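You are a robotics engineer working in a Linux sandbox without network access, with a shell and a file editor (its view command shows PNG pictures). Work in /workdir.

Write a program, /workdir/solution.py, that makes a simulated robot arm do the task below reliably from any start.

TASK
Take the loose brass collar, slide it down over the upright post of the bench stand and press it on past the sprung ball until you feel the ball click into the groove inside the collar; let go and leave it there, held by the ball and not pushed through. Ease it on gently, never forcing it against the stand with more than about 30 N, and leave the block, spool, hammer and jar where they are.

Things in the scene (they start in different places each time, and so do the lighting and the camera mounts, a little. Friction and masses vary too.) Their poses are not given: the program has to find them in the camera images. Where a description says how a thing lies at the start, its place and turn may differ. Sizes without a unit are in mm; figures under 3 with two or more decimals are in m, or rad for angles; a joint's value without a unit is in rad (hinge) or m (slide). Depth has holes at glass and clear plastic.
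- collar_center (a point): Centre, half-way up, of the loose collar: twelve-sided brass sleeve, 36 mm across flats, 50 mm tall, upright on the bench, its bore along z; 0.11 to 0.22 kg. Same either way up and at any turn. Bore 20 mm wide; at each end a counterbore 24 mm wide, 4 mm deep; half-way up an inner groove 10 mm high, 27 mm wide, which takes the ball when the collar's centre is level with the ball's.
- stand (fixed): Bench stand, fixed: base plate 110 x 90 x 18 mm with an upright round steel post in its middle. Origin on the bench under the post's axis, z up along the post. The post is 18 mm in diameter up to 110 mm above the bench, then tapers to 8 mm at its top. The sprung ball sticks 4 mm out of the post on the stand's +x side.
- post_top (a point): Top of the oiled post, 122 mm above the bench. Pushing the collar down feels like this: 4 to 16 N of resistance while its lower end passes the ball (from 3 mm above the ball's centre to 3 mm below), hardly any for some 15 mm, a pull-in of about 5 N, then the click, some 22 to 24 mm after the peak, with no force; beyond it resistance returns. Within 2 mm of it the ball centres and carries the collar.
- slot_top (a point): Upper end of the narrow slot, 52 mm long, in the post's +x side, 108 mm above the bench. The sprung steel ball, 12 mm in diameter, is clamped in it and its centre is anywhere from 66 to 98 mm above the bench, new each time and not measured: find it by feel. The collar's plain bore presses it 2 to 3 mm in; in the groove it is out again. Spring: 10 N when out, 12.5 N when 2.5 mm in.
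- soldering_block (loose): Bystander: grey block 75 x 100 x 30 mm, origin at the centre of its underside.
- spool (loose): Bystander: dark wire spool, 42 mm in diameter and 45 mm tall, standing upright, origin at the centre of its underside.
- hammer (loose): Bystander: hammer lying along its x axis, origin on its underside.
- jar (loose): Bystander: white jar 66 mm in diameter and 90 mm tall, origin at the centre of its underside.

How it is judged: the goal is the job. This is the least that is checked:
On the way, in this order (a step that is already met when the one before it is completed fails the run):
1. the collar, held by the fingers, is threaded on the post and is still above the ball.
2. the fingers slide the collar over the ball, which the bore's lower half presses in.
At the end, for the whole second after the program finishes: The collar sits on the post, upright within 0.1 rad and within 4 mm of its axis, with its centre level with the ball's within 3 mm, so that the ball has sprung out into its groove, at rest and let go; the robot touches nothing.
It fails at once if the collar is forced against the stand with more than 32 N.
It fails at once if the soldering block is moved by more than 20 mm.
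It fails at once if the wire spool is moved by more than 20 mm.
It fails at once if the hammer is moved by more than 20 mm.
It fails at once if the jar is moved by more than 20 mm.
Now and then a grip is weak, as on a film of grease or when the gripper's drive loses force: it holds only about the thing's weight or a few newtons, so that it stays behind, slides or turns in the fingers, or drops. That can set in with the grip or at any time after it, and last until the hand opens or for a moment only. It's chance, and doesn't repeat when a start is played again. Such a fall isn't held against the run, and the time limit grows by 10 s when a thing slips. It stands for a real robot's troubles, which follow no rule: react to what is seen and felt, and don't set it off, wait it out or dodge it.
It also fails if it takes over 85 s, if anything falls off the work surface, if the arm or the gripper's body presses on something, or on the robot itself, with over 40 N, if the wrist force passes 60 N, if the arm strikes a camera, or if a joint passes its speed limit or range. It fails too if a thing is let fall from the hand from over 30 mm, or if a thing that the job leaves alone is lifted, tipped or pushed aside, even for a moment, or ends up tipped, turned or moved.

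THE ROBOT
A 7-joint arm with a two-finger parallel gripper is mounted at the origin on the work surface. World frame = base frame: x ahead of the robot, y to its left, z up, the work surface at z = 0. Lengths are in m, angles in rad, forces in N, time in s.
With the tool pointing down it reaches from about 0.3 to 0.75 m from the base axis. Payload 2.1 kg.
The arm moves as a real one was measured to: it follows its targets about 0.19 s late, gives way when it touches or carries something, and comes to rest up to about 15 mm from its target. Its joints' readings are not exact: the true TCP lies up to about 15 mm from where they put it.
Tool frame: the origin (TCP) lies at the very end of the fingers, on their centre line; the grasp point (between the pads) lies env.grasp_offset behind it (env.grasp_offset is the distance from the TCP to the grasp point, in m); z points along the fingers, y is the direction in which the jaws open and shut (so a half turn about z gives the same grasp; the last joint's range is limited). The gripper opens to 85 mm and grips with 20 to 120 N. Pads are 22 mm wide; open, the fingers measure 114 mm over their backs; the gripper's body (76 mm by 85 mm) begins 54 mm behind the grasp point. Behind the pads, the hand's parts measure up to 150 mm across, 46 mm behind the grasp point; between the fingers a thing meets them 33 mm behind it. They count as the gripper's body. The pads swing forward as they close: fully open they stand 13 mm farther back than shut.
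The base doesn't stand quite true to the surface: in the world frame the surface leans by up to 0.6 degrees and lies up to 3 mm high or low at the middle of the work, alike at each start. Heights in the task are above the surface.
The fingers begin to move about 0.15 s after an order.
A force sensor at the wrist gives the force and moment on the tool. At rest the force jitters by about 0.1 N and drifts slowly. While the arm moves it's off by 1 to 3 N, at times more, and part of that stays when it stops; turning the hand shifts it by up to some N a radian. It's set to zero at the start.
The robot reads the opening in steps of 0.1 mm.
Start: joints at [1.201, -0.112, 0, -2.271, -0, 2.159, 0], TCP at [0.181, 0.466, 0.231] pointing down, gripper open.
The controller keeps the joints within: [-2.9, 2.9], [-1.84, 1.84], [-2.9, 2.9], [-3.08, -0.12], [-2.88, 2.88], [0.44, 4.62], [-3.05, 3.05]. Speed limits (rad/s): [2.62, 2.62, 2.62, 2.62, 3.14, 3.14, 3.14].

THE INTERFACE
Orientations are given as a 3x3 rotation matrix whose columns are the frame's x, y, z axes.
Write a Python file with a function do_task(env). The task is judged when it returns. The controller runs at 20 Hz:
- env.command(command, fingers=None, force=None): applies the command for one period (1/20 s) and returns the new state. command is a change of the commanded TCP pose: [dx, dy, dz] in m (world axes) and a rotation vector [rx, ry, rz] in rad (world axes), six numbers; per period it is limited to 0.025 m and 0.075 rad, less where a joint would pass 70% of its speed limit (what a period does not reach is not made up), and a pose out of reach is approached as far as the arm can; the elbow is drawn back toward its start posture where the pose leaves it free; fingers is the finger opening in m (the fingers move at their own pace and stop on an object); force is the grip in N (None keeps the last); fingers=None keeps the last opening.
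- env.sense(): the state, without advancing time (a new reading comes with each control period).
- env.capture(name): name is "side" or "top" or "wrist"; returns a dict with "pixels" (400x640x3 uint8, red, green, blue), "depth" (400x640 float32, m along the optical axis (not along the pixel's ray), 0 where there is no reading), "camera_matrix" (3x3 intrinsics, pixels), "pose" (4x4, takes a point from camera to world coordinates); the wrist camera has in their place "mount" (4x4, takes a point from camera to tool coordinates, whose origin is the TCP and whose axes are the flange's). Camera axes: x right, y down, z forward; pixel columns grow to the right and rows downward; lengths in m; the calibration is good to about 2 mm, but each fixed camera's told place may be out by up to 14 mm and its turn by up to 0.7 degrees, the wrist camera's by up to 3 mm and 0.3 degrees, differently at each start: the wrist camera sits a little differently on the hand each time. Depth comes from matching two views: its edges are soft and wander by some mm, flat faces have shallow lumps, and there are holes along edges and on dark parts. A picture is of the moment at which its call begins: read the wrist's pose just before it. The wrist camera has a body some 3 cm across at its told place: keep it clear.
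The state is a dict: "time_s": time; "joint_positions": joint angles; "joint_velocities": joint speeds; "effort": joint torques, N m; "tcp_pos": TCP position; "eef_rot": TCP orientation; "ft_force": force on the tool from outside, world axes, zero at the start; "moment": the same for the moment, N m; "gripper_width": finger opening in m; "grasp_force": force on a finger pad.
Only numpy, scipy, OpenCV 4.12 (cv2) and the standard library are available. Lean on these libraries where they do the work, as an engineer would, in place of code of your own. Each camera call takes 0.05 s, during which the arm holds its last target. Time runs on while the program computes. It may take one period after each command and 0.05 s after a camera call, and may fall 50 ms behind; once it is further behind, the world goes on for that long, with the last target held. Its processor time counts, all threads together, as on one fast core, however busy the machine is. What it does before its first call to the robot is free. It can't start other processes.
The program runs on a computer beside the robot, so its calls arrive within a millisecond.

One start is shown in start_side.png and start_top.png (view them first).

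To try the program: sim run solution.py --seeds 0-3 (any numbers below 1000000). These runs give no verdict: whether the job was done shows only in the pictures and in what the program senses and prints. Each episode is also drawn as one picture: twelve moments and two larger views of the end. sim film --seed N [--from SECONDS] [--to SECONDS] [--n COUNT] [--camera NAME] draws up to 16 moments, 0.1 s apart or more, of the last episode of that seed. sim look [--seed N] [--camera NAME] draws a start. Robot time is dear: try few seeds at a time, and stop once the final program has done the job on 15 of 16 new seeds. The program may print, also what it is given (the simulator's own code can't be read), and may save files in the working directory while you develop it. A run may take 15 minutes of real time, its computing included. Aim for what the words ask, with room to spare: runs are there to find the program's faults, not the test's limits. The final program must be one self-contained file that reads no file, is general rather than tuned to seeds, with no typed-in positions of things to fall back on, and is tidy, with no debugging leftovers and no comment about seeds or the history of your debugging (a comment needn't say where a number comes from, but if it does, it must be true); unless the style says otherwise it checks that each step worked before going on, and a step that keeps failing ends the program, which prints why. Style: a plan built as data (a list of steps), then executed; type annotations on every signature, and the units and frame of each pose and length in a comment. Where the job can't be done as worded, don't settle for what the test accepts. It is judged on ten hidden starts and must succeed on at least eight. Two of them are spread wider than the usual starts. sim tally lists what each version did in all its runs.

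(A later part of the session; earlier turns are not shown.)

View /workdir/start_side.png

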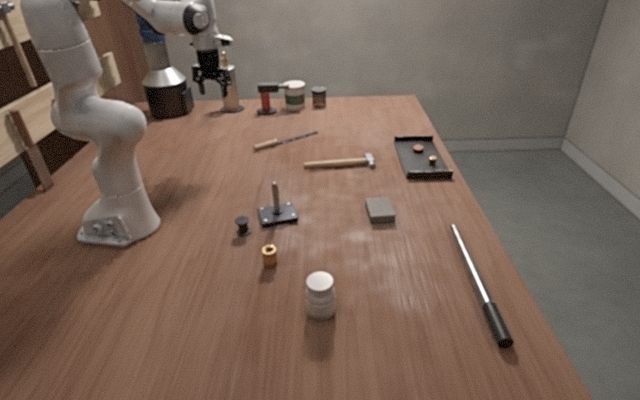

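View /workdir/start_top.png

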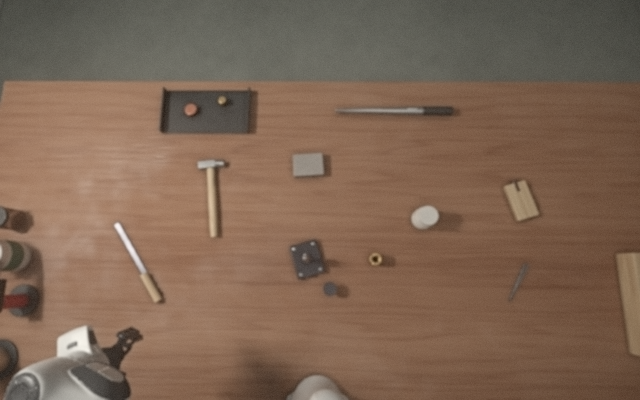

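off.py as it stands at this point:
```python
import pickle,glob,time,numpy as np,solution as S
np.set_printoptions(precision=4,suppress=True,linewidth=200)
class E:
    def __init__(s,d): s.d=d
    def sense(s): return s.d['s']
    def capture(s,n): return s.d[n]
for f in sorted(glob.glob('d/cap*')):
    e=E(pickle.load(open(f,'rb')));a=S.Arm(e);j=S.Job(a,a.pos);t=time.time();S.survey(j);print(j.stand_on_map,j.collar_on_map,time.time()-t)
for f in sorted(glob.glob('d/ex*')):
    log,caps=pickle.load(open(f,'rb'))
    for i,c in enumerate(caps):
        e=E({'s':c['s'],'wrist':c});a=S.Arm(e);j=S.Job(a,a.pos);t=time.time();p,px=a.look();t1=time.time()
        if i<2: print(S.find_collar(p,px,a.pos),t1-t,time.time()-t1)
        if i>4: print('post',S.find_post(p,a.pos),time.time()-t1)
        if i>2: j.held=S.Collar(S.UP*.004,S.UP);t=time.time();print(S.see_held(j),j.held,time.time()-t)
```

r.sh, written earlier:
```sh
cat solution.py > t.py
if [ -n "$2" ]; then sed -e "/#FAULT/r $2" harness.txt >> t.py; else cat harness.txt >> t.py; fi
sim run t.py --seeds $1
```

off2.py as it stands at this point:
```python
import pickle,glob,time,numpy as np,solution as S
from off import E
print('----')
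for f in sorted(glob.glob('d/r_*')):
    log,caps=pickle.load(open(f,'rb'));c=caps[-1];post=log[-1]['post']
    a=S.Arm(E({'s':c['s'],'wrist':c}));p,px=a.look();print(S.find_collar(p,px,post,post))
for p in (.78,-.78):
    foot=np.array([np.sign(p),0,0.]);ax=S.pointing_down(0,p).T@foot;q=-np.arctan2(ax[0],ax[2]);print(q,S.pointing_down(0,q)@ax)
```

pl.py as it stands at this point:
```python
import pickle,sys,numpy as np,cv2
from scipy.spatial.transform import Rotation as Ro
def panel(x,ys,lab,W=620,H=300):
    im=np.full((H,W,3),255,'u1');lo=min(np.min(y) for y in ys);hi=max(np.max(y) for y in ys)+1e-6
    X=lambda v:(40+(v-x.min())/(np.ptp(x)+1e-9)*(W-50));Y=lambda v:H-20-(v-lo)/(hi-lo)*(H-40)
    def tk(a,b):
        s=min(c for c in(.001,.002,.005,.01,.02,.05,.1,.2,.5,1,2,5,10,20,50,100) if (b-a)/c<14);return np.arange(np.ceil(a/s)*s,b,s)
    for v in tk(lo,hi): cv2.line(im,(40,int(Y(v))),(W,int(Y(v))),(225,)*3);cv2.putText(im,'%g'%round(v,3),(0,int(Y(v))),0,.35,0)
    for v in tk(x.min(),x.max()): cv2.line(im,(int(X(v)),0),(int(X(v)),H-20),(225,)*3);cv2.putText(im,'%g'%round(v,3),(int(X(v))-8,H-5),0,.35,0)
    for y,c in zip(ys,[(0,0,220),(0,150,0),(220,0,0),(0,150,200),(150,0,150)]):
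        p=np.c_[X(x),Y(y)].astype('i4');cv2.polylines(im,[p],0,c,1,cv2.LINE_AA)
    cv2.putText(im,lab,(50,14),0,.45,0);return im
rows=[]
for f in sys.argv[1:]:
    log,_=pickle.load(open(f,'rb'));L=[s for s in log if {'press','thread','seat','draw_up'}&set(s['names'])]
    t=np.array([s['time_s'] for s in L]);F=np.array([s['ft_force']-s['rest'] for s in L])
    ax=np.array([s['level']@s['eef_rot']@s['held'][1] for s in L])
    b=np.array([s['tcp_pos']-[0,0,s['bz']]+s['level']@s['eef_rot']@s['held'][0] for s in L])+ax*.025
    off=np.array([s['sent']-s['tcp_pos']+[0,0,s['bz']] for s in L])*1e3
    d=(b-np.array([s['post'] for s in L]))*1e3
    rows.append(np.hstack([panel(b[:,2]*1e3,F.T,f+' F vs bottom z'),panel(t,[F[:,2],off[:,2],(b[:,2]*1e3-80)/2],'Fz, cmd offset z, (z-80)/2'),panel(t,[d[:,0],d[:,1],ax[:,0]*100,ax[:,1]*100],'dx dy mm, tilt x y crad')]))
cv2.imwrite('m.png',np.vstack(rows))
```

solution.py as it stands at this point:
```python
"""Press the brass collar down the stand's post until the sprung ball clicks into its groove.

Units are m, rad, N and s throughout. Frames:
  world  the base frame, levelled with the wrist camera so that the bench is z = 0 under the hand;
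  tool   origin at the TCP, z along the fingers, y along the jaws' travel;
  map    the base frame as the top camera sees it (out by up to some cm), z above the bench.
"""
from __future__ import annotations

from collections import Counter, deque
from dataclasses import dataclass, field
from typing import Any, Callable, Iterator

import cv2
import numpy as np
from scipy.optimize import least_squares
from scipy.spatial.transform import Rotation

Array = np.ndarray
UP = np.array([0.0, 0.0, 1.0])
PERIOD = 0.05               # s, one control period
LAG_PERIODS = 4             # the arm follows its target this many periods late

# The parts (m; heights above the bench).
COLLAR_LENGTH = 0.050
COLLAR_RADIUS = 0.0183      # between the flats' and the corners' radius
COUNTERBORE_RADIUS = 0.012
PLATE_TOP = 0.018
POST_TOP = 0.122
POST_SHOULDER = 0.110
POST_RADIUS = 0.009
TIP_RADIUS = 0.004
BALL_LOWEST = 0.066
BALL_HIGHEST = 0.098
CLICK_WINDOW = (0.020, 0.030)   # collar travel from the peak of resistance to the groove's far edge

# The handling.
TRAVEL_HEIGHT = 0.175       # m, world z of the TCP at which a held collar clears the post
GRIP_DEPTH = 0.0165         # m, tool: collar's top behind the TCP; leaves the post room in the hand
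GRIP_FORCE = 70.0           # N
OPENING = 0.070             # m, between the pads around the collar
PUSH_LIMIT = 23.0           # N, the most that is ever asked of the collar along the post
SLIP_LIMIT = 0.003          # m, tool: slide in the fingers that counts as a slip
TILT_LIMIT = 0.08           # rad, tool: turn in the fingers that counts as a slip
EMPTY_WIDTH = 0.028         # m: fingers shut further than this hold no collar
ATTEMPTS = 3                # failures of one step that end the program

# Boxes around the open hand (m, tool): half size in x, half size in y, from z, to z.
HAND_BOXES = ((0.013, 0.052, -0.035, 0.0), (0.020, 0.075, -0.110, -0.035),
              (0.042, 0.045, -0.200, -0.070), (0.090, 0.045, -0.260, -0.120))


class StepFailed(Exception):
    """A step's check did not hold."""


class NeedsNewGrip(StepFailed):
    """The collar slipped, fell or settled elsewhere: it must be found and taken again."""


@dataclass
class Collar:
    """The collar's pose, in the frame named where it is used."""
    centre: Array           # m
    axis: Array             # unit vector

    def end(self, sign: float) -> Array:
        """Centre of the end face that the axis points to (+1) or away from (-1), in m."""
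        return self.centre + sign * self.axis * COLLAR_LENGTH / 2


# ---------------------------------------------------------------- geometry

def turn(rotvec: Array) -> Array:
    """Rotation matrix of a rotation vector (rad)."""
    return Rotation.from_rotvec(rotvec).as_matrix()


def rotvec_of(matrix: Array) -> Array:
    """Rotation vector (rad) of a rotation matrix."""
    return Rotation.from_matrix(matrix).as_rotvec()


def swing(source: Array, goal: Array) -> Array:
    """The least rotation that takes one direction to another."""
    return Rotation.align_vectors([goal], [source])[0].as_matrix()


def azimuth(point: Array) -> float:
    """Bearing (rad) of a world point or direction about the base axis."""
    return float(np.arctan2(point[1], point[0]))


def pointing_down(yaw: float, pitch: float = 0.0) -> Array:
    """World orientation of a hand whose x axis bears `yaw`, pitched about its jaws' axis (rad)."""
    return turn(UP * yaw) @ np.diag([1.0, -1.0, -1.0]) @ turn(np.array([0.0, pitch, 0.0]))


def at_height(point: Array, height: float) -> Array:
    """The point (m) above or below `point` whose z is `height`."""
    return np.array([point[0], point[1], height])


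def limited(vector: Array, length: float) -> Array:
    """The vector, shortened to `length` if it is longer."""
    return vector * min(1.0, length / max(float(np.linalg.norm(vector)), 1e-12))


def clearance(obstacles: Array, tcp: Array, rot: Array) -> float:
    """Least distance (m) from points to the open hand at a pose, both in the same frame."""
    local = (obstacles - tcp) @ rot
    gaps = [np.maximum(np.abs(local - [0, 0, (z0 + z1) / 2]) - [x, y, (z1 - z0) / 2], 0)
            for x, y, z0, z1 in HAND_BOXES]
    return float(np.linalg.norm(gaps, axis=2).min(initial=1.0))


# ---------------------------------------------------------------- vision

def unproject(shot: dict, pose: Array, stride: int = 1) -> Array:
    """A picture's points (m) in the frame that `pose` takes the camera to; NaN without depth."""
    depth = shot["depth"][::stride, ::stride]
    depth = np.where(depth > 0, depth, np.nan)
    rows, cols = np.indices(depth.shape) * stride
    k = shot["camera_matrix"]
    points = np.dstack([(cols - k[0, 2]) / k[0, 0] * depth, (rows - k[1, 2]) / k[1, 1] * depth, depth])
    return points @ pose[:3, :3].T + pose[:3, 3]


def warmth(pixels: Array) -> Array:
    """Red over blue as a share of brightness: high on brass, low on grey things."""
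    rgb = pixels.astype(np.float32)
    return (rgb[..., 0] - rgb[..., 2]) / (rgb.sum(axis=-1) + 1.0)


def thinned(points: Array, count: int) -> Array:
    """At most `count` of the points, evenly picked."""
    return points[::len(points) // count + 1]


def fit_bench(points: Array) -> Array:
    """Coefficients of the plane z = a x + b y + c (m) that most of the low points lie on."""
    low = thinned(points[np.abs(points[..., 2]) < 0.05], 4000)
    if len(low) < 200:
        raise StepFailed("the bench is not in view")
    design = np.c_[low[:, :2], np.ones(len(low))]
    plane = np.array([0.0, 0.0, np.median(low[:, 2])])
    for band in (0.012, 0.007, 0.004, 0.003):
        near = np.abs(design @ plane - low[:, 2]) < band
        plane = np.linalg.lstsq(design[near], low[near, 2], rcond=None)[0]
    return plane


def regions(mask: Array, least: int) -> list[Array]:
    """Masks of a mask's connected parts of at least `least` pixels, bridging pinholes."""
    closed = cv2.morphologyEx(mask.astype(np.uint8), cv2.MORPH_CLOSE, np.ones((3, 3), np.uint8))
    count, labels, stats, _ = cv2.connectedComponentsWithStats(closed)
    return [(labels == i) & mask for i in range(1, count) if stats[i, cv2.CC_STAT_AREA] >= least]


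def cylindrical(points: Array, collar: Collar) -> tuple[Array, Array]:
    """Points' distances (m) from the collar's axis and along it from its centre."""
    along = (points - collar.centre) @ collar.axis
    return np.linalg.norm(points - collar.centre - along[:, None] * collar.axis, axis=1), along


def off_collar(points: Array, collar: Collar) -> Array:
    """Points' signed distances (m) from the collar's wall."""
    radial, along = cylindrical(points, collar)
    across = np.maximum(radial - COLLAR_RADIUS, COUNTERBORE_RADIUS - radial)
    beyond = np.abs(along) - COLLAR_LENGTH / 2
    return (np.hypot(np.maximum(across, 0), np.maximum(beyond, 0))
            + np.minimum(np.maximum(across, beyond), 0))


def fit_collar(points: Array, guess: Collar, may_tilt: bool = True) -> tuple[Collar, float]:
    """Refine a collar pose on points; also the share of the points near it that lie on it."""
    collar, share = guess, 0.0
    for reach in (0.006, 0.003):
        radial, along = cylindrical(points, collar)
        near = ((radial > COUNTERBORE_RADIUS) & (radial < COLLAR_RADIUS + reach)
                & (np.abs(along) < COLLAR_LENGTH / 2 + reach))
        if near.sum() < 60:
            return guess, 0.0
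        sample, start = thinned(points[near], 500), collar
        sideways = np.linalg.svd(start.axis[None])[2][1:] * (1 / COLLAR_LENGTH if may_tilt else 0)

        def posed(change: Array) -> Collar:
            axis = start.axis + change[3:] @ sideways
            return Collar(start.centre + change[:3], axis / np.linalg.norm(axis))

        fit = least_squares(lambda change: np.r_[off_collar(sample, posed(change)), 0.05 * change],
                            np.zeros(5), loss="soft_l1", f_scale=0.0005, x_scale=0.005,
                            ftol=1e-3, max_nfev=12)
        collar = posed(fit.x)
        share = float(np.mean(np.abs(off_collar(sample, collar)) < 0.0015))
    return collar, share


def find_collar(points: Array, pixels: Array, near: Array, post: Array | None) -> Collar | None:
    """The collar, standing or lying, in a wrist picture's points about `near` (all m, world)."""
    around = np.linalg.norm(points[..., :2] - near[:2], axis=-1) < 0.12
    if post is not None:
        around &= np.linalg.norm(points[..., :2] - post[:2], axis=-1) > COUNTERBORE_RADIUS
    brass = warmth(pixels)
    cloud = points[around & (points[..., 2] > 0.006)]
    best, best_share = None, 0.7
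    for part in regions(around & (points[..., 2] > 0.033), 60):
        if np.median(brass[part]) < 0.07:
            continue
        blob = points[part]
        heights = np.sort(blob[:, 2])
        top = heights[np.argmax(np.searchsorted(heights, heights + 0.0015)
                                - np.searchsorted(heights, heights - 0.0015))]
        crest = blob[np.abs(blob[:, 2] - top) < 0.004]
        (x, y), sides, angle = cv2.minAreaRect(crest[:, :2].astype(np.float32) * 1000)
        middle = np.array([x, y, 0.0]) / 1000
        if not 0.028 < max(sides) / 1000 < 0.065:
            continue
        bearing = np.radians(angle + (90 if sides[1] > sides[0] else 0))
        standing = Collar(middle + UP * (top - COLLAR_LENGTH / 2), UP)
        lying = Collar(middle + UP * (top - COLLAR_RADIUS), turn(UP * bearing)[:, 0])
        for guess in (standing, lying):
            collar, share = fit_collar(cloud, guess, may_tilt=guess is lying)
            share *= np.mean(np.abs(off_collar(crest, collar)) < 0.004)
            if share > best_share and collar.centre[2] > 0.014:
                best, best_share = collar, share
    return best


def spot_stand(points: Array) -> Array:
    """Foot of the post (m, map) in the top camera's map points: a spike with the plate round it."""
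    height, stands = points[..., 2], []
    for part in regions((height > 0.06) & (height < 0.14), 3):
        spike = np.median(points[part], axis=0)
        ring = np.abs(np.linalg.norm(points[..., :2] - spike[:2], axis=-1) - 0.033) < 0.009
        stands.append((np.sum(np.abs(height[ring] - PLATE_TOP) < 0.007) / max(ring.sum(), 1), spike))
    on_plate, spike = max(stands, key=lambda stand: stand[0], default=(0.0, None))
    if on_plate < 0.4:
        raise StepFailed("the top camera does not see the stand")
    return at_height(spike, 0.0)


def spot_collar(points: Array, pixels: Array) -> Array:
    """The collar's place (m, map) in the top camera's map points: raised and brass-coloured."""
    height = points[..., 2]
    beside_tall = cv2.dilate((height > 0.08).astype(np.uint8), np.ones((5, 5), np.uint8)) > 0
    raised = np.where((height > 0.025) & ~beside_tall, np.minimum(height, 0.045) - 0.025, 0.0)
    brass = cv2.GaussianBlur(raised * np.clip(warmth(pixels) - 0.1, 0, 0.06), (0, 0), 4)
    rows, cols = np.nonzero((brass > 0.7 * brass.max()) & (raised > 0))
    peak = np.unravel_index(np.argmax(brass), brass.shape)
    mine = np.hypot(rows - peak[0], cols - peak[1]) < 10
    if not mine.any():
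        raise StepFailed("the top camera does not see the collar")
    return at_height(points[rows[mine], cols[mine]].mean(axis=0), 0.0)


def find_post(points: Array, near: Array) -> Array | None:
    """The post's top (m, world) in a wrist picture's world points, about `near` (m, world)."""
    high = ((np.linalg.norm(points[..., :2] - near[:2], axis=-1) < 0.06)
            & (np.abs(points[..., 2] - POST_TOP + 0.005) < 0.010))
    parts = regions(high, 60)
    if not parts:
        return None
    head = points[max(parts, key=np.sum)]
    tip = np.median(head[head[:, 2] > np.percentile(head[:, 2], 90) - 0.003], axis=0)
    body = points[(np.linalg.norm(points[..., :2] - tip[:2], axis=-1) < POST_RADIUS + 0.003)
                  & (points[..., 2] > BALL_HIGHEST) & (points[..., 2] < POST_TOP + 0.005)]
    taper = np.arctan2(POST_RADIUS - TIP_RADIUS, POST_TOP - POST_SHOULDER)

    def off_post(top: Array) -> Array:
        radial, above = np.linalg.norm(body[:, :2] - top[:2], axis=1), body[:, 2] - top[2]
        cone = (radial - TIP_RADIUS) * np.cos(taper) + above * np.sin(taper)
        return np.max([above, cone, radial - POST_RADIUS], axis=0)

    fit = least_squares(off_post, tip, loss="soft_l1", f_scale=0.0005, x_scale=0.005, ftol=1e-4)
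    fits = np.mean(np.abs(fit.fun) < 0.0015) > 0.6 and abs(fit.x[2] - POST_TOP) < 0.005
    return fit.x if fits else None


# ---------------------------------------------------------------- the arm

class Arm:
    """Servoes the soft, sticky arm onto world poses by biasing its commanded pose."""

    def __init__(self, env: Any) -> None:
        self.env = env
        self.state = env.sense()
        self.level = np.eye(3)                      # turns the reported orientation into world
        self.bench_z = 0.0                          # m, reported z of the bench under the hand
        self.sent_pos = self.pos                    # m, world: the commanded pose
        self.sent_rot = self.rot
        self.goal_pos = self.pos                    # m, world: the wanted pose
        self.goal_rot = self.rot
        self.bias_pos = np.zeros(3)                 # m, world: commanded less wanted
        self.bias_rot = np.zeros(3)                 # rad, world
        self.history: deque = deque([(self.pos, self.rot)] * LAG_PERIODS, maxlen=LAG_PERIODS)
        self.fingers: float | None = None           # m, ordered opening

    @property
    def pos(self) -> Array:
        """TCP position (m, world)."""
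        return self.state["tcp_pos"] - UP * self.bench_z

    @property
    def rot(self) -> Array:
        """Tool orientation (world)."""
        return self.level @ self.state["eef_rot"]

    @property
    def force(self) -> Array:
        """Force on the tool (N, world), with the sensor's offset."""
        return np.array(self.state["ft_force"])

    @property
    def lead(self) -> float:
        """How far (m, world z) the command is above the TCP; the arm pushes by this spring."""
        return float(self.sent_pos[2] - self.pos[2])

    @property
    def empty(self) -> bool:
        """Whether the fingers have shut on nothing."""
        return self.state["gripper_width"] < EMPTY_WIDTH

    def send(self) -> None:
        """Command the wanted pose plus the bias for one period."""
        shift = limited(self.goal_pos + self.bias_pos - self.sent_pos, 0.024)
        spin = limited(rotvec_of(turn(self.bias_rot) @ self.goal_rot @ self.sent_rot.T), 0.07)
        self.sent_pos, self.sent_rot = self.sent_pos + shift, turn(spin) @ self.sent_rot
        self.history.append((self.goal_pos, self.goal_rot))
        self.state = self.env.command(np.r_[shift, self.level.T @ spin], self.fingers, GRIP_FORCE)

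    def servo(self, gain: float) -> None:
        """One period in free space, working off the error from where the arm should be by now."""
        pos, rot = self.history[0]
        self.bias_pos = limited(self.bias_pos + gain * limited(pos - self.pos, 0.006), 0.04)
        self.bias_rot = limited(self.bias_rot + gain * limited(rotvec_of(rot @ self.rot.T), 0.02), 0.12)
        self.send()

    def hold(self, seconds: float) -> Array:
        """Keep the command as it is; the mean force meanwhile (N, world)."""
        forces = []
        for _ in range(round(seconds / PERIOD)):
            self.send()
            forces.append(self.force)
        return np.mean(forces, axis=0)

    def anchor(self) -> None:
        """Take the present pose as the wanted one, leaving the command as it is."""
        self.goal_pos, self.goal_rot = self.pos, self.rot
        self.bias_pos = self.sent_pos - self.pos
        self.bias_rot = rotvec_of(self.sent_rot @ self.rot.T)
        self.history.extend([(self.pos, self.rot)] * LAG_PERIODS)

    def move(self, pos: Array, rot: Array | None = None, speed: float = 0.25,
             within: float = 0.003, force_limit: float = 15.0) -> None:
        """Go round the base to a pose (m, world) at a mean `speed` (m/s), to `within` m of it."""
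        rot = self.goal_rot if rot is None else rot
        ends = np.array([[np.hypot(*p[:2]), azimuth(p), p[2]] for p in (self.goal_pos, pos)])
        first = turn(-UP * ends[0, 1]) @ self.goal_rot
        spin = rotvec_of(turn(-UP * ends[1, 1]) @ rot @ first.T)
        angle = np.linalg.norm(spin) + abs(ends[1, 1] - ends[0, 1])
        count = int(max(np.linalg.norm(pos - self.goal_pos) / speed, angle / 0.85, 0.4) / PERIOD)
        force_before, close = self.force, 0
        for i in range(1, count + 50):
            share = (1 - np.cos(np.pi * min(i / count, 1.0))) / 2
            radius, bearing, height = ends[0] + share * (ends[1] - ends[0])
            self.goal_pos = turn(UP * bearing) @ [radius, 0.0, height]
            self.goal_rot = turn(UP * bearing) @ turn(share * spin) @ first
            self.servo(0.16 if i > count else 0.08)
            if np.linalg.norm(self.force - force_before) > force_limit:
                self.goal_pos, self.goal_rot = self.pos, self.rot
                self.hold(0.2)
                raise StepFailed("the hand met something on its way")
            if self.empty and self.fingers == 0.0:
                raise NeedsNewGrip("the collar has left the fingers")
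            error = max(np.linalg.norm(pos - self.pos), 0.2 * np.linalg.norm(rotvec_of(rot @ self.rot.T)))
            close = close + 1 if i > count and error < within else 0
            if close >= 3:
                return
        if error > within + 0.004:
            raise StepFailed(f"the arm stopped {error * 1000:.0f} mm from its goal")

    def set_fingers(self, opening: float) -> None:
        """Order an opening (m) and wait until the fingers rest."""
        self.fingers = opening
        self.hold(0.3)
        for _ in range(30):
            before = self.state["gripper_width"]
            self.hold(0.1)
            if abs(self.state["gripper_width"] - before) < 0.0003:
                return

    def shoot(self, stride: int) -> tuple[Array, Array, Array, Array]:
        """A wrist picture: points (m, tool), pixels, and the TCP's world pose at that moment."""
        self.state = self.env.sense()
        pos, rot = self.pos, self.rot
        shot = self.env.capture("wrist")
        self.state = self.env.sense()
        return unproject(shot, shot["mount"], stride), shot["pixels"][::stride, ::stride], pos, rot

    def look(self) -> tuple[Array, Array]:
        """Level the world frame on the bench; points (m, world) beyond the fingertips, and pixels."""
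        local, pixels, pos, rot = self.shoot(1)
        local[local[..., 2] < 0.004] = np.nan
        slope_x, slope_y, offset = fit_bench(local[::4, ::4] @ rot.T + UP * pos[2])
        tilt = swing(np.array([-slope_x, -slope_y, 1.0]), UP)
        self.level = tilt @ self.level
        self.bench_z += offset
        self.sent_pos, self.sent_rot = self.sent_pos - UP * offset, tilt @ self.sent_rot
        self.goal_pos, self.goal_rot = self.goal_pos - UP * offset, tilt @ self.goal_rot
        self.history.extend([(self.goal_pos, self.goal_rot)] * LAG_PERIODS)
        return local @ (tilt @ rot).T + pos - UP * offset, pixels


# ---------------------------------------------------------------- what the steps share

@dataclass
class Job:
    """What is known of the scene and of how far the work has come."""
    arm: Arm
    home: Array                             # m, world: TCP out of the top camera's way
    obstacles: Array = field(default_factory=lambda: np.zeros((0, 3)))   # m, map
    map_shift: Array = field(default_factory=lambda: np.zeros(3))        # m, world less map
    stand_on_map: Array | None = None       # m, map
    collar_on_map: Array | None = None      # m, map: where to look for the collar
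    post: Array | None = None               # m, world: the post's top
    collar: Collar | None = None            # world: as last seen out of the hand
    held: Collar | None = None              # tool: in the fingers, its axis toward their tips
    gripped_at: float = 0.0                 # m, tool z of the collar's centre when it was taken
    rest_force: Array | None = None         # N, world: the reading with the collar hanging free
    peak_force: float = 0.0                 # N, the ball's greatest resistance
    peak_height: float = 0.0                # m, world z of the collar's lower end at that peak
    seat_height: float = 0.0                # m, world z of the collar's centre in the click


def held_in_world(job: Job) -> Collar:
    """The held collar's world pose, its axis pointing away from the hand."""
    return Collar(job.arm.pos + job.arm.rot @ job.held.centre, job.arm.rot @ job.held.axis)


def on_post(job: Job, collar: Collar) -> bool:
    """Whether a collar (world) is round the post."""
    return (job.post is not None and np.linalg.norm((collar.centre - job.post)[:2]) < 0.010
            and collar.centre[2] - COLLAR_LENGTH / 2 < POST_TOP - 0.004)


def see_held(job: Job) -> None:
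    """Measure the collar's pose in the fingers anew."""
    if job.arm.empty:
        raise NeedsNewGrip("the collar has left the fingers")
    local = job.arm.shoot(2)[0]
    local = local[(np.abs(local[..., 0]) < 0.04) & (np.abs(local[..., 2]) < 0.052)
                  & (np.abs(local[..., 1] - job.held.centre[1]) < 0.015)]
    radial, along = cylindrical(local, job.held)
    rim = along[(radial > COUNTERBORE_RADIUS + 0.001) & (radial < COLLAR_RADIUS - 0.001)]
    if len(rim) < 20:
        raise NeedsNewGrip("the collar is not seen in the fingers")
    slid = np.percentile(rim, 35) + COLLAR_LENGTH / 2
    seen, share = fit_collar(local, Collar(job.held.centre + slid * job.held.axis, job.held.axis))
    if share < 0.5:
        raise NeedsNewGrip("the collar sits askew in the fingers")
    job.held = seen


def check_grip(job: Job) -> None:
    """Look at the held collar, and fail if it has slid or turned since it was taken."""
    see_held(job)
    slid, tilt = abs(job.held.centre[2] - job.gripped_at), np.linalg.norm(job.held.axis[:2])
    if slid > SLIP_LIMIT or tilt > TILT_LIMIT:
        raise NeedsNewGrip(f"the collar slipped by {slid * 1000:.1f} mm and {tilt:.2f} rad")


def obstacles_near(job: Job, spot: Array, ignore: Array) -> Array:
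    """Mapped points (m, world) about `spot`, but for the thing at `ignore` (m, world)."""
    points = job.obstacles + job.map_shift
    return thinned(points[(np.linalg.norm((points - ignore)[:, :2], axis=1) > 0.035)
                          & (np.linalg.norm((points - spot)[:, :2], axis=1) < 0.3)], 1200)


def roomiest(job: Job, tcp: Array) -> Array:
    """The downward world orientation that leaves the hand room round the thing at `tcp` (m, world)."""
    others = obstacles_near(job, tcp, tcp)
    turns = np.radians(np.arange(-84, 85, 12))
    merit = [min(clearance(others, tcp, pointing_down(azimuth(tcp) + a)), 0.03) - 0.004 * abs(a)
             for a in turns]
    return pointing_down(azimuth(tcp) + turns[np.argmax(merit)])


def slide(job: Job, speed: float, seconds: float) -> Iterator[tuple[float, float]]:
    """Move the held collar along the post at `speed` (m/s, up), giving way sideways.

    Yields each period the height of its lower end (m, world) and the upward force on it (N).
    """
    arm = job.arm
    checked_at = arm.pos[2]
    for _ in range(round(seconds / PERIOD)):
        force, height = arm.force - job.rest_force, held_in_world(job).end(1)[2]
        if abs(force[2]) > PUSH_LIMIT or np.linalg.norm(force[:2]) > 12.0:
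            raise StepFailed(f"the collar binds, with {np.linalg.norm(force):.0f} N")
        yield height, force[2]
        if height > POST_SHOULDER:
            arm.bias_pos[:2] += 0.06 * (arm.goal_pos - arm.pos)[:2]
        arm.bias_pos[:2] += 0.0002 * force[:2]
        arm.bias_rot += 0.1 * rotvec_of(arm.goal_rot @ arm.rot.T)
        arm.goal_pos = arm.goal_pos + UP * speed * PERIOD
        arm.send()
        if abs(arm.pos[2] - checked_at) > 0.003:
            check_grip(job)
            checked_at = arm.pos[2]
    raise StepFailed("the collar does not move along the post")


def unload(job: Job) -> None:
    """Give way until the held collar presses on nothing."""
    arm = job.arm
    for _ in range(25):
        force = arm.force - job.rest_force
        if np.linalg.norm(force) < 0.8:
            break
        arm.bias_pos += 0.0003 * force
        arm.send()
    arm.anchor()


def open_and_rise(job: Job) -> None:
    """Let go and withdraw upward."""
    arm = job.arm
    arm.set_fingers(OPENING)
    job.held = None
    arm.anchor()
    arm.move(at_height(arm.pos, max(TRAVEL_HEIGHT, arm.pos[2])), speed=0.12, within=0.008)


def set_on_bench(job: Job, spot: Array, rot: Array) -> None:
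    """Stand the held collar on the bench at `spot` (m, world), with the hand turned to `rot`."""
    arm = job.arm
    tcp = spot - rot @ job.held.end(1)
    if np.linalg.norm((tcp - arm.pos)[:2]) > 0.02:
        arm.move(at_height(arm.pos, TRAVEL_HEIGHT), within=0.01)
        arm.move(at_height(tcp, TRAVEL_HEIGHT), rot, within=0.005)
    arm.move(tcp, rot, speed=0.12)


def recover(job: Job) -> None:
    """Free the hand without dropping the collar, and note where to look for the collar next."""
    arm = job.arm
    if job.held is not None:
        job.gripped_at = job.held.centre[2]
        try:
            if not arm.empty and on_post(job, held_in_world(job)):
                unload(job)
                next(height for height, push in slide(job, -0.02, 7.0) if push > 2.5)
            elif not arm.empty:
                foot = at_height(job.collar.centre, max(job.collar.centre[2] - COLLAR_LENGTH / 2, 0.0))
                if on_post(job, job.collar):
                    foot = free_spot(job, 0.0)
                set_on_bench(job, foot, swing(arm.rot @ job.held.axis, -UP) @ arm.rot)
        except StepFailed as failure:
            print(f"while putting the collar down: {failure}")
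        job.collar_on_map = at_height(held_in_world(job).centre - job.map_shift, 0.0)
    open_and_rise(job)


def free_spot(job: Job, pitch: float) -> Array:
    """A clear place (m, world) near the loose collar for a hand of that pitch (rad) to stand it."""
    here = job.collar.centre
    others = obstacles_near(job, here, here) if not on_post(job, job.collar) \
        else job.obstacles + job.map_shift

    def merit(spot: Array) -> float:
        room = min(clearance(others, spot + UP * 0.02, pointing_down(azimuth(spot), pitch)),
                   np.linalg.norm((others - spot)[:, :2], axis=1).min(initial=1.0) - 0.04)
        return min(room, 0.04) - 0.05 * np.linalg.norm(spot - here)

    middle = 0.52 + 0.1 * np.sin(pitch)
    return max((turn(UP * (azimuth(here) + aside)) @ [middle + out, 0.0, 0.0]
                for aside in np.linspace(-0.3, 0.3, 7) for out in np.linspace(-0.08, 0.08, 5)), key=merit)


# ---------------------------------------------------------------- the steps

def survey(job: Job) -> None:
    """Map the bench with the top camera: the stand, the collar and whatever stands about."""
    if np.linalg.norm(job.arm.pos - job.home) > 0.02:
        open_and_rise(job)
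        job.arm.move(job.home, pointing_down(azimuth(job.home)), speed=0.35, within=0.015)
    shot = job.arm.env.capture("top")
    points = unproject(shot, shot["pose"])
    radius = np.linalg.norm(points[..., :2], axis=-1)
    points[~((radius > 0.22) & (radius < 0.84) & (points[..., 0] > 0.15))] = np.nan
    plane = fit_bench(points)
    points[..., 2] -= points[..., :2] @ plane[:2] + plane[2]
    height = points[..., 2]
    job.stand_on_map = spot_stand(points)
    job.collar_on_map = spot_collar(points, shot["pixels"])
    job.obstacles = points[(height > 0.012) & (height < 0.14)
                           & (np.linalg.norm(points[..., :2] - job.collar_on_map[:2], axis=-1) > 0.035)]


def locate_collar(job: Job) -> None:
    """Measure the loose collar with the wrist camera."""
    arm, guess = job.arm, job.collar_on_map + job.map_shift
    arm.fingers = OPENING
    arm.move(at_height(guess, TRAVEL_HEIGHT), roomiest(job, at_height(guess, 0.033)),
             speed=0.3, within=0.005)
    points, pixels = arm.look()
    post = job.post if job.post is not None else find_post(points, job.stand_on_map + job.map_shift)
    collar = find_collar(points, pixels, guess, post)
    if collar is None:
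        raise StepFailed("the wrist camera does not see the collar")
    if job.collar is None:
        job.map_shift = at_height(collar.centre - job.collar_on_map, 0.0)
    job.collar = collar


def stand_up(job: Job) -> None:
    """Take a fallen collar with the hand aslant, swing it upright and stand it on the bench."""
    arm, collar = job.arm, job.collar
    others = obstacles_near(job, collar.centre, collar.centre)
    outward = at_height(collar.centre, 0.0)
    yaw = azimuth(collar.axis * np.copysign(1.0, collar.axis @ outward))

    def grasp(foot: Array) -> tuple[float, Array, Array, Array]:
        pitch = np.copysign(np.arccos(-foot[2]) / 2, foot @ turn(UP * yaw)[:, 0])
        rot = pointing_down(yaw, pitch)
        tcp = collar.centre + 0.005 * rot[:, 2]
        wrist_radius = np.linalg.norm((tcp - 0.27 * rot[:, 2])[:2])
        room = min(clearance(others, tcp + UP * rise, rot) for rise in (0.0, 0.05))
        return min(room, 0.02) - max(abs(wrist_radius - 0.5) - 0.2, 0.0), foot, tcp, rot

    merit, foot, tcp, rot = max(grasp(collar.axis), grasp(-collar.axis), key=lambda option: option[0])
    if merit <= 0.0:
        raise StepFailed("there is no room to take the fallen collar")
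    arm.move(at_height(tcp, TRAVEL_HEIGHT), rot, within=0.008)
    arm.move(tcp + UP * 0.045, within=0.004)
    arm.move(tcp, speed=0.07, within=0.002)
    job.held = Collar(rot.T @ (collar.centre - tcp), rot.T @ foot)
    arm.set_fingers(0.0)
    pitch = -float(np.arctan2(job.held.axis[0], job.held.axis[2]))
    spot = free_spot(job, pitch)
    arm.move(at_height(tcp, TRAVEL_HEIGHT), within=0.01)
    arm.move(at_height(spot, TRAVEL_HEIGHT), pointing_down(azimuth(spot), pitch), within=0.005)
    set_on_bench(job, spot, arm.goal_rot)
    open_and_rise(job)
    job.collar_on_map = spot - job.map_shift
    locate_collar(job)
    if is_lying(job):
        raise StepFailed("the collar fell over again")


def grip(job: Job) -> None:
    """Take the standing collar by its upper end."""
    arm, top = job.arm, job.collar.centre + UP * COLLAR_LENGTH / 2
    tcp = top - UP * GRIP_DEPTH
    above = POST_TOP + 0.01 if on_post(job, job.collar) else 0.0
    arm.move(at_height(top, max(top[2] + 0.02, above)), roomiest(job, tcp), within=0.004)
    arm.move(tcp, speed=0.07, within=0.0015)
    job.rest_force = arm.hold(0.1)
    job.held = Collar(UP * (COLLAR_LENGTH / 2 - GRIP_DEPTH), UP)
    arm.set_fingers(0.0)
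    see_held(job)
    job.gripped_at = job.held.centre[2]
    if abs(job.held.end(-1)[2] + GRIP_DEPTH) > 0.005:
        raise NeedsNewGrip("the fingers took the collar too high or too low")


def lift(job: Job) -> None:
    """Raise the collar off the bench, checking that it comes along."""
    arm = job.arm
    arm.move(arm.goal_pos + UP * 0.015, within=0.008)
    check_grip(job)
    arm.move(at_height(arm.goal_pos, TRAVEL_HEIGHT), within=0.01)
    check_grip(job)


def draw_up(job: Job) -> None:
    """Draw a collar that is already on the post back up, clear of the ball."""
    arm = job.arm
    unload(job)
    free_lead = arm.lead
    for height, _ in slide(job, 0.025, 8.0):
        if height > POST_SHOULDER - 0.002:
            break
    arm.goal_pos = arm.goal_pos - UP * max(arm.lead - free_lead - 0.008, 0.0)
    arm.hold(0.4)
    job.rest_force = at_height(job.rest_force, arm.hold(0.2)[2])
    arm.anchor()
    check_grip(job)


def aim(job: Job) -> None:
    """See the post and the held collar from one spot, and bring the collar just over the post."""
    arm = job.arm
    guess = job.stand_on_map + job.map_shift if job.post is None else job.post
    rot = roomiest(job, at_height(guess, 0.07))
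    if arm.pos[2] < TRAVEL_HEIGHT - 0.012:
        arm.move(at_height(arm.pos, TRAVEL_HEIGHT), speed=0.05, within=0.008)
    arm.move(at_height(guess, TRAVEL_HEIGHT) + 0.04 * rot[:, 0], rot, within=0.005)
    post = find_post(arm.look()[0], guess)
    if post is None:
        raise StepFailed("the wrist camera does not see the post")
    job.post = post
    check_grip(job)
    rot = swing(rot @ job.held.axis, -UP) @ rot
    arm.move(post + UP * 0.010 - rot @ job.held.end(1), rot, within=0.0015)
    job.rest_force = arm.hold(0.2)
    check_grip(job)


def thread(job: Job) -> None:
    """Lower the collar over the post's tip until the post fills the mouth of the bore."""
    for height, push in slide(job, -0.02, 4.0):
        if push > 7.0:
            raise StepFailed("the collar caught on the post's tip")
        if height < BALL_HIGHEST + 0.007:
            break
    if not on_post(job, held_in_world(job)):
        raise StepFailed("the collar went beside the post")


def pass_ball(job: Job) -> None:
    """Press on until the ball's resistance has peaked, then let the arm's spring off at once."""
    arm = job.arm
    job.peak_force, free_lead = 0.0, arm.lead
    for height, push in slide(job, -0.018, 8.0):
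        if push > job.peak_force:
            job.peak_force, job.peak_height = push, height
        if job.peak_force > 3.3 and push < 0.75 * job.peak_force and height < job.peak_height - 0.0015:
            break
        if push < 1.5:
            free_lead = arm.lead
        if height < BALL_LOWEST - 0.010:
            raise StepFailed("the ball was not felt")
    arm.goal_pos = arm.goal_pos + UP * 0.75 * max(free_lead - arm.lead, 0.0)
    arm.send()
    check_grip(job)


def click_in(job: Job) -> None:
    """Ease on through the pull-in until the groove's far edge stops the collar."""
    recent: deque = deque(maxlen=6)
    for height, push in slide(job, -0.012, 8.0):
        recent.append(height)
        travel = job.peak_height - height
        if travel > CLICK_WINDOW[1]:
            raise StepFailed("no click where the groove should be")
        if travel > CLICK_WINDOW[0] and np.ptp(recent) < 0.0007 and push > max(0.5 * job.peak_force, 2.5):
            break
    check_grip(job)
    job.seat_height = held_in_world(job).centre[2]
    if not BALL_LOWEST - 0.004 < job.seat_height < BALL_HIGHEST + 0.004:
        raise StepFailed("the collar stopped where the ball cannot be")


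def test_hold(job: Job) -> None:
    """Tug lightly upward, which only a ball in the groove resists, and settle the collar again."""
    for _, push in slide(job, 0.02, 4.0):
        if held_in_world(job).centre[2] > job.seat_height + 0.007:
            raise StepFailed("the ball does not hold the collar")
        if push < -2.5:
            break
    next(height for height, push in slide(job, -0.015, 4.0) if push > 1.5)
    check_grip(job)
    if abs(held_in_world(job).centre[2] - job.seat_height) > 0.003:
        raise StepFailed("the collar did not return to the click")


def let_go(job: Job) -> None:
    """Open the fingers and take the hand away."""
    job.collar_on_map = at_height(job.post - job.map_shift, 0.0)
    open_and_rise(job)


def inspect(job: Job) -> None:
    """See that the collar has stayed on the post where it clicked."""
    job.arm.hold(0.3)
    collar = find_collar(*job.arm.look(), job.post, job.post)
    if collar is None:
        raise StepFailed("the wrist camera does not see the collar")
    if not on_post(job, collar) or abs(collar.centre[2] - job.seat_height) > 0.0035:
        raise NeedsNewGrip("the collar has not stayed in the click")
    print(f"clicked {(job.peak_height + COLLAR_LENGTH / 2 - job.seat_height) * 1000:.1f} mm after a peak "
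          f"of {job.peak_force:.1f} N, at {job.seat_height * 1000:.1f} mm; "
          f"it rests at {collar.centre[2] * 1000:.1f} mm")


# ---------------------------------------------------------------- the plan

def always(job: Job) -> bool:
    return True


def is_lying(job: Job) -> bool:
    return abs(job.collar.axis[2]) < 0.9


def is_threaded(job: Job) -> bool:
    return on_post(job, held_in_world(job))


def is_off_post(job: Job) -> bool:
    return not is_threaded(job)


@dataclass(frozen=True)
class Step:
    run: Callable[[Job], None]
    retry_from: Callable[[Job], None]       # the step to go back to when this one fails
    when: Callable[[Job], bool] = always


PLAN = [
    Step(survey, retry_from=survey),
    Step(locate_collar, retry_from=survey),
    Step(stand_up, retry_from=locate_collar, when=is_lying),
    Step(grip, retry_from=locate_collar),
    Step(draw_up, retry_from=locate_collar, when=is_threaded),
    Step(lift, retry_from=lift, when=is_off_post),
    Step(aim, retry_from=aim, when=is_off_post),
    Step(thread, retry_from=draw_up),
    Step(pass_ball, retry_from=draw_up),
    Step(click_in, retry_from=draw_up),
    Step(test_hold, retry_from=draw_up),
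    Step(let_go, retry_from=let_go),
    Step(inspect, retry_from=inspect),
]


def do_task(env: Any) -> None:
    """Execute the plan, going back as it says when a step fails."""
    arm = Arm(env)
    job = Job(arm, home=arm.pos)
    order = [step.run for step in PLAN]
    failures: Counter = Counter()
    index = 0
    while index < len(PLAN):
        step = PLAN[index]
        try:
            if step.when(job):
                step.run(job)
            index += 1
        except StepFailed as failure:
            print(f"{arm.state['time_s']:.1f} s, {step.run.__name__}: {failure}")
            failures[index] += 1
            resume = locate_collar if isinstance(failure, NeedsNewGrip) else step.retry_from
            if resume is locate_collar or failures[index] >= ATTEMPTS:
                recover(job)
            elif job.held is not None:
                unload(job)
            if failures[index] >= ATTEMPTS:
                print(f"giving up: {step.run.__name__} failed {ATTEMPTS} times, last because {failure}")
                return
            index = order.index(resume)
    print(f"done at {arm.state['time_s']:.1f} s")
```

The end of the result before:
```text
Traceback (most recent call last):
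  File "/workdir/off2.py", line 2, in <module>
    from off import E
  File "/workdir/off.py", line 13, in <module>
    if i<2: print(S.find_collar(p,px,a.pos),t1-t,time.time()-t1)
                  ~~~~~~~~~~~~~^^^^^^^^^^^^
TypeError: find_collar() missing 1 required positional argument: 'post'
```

```bash
cd /workdir; sed -i 's/COLLAR_LENGTH \/ 2 < POST_TOP - 0.004)/COLLAR_LENGTH \/ 2 < POST_TOP - 0.007)/' solution.py
sed -i 's/from off import E/class E:\n    def __init__(s,d): s.d=d\n    def sense(s): return s.d["s"]\n    def capture(s,n): return s.d[n]/' off2.py; python3 off2.py
```

```text
----
Collar(centre=array([ 0.42647435, -0.13796168,  0.08166605]), axis=array([0., 0., 1.]))
Collar(centre=array([ 0.58924653, -0.14726686,  0.08179426]), axis=array([0., 0., 1.]))
Collar(centre=array([0.57036854, 0.09541248, 0.06890822]), axis=array([0., 0., 1.]))
-0.7907963267948966 [-6.76164433e-17  0.00000000e+00 -1.00000000e+00]
0.7907963267948966 [ 6.76164433e-17  0.00000000e+00 -1.00000000e+00]
```

```bash
cd /workdir; sed -i "s/{'press','thread','seat','draw_up'}/{'thread','pass_ball','click_in','test_hold','draw_up'}/" pl.py; bash r.sh 4-7 | tee o.txt; python3 pl.py $(grep -o '/workdir/d/r_.*pkl' o.txt)
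```

View /workdir/m.png

```text
seed 4: ran (27.47 s, 0.37 s of it while the program computed)
  peaks (forces smoothed over 0.04 s; joint_speed as a share of its limit): {'wrist_N': 10.0, 'joint_speed': 0.28}
  printed:
    clicked 25.3 mm after a peak of 11.5 N, at 78.6 mm; it rests at 79.4 mm
    done at 26.0 s
    LOG /workdir/d/r_15907230828.pkl
seed 5: ran (26.87 s, 0.27 s of it while the program computed)
  peaks (forces smoothed over 0.04 s; joint_speed as a share of its limit): {'wrist_N': 10.69, 'joint_speed': 0.27}
  printed:
    clicked 25.1 mm after a peak of 11.7 N, at 70.4 mm; it rests at 71.6 mm
    done at 25.4 s
    LOG /workdir/d/r_15909776066.pkl
seed 6: ran (43.63 s, 0.17 s of it while the program computed)
  peaks (forces smoothed over 0.04 s; joint_speed as a share of its limit): {'wrist_N': 17.06, 'joint_speed': 0.38}
  printed:
    14.2 s, aim: the collar slipped by 3.9 mm and 0.01 rad
    while putting the collar down: the hand met something on its way
    clicked 25.4 mm after a peak of 12.5 N, at 90.7 mm; it rests at 91.6 mm
    done at 42.2 s
    LOG /workdir/d/r_15927389443.pkl
seed 7: ran (27.13 s, 0.38 s of it while the program computed)
  peaks (forces smoothed over 0.04 s; joint_speed as a share of its limit): {'wrist_N': 10.47, 'joint_speed': 0.27}
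  printed:
    clicked 25.5 mm after a peak of 11.9 N, at 71.8 mm; it rests at 73.1 mm
    done at 25.7 s
    LOG /workdir/d/r_15907409311.pkl
seed 4 drawn, picture: /workdir/pics/film_17_4.png
seed 5 drawn, picture: /workdir/pics/film_17_5.png
seed 6 drawn, picture: /workdir/pics/film_17_6.png
seed 7 drawn, picture: /workdir/pics/film_17_7.png
4 run
```

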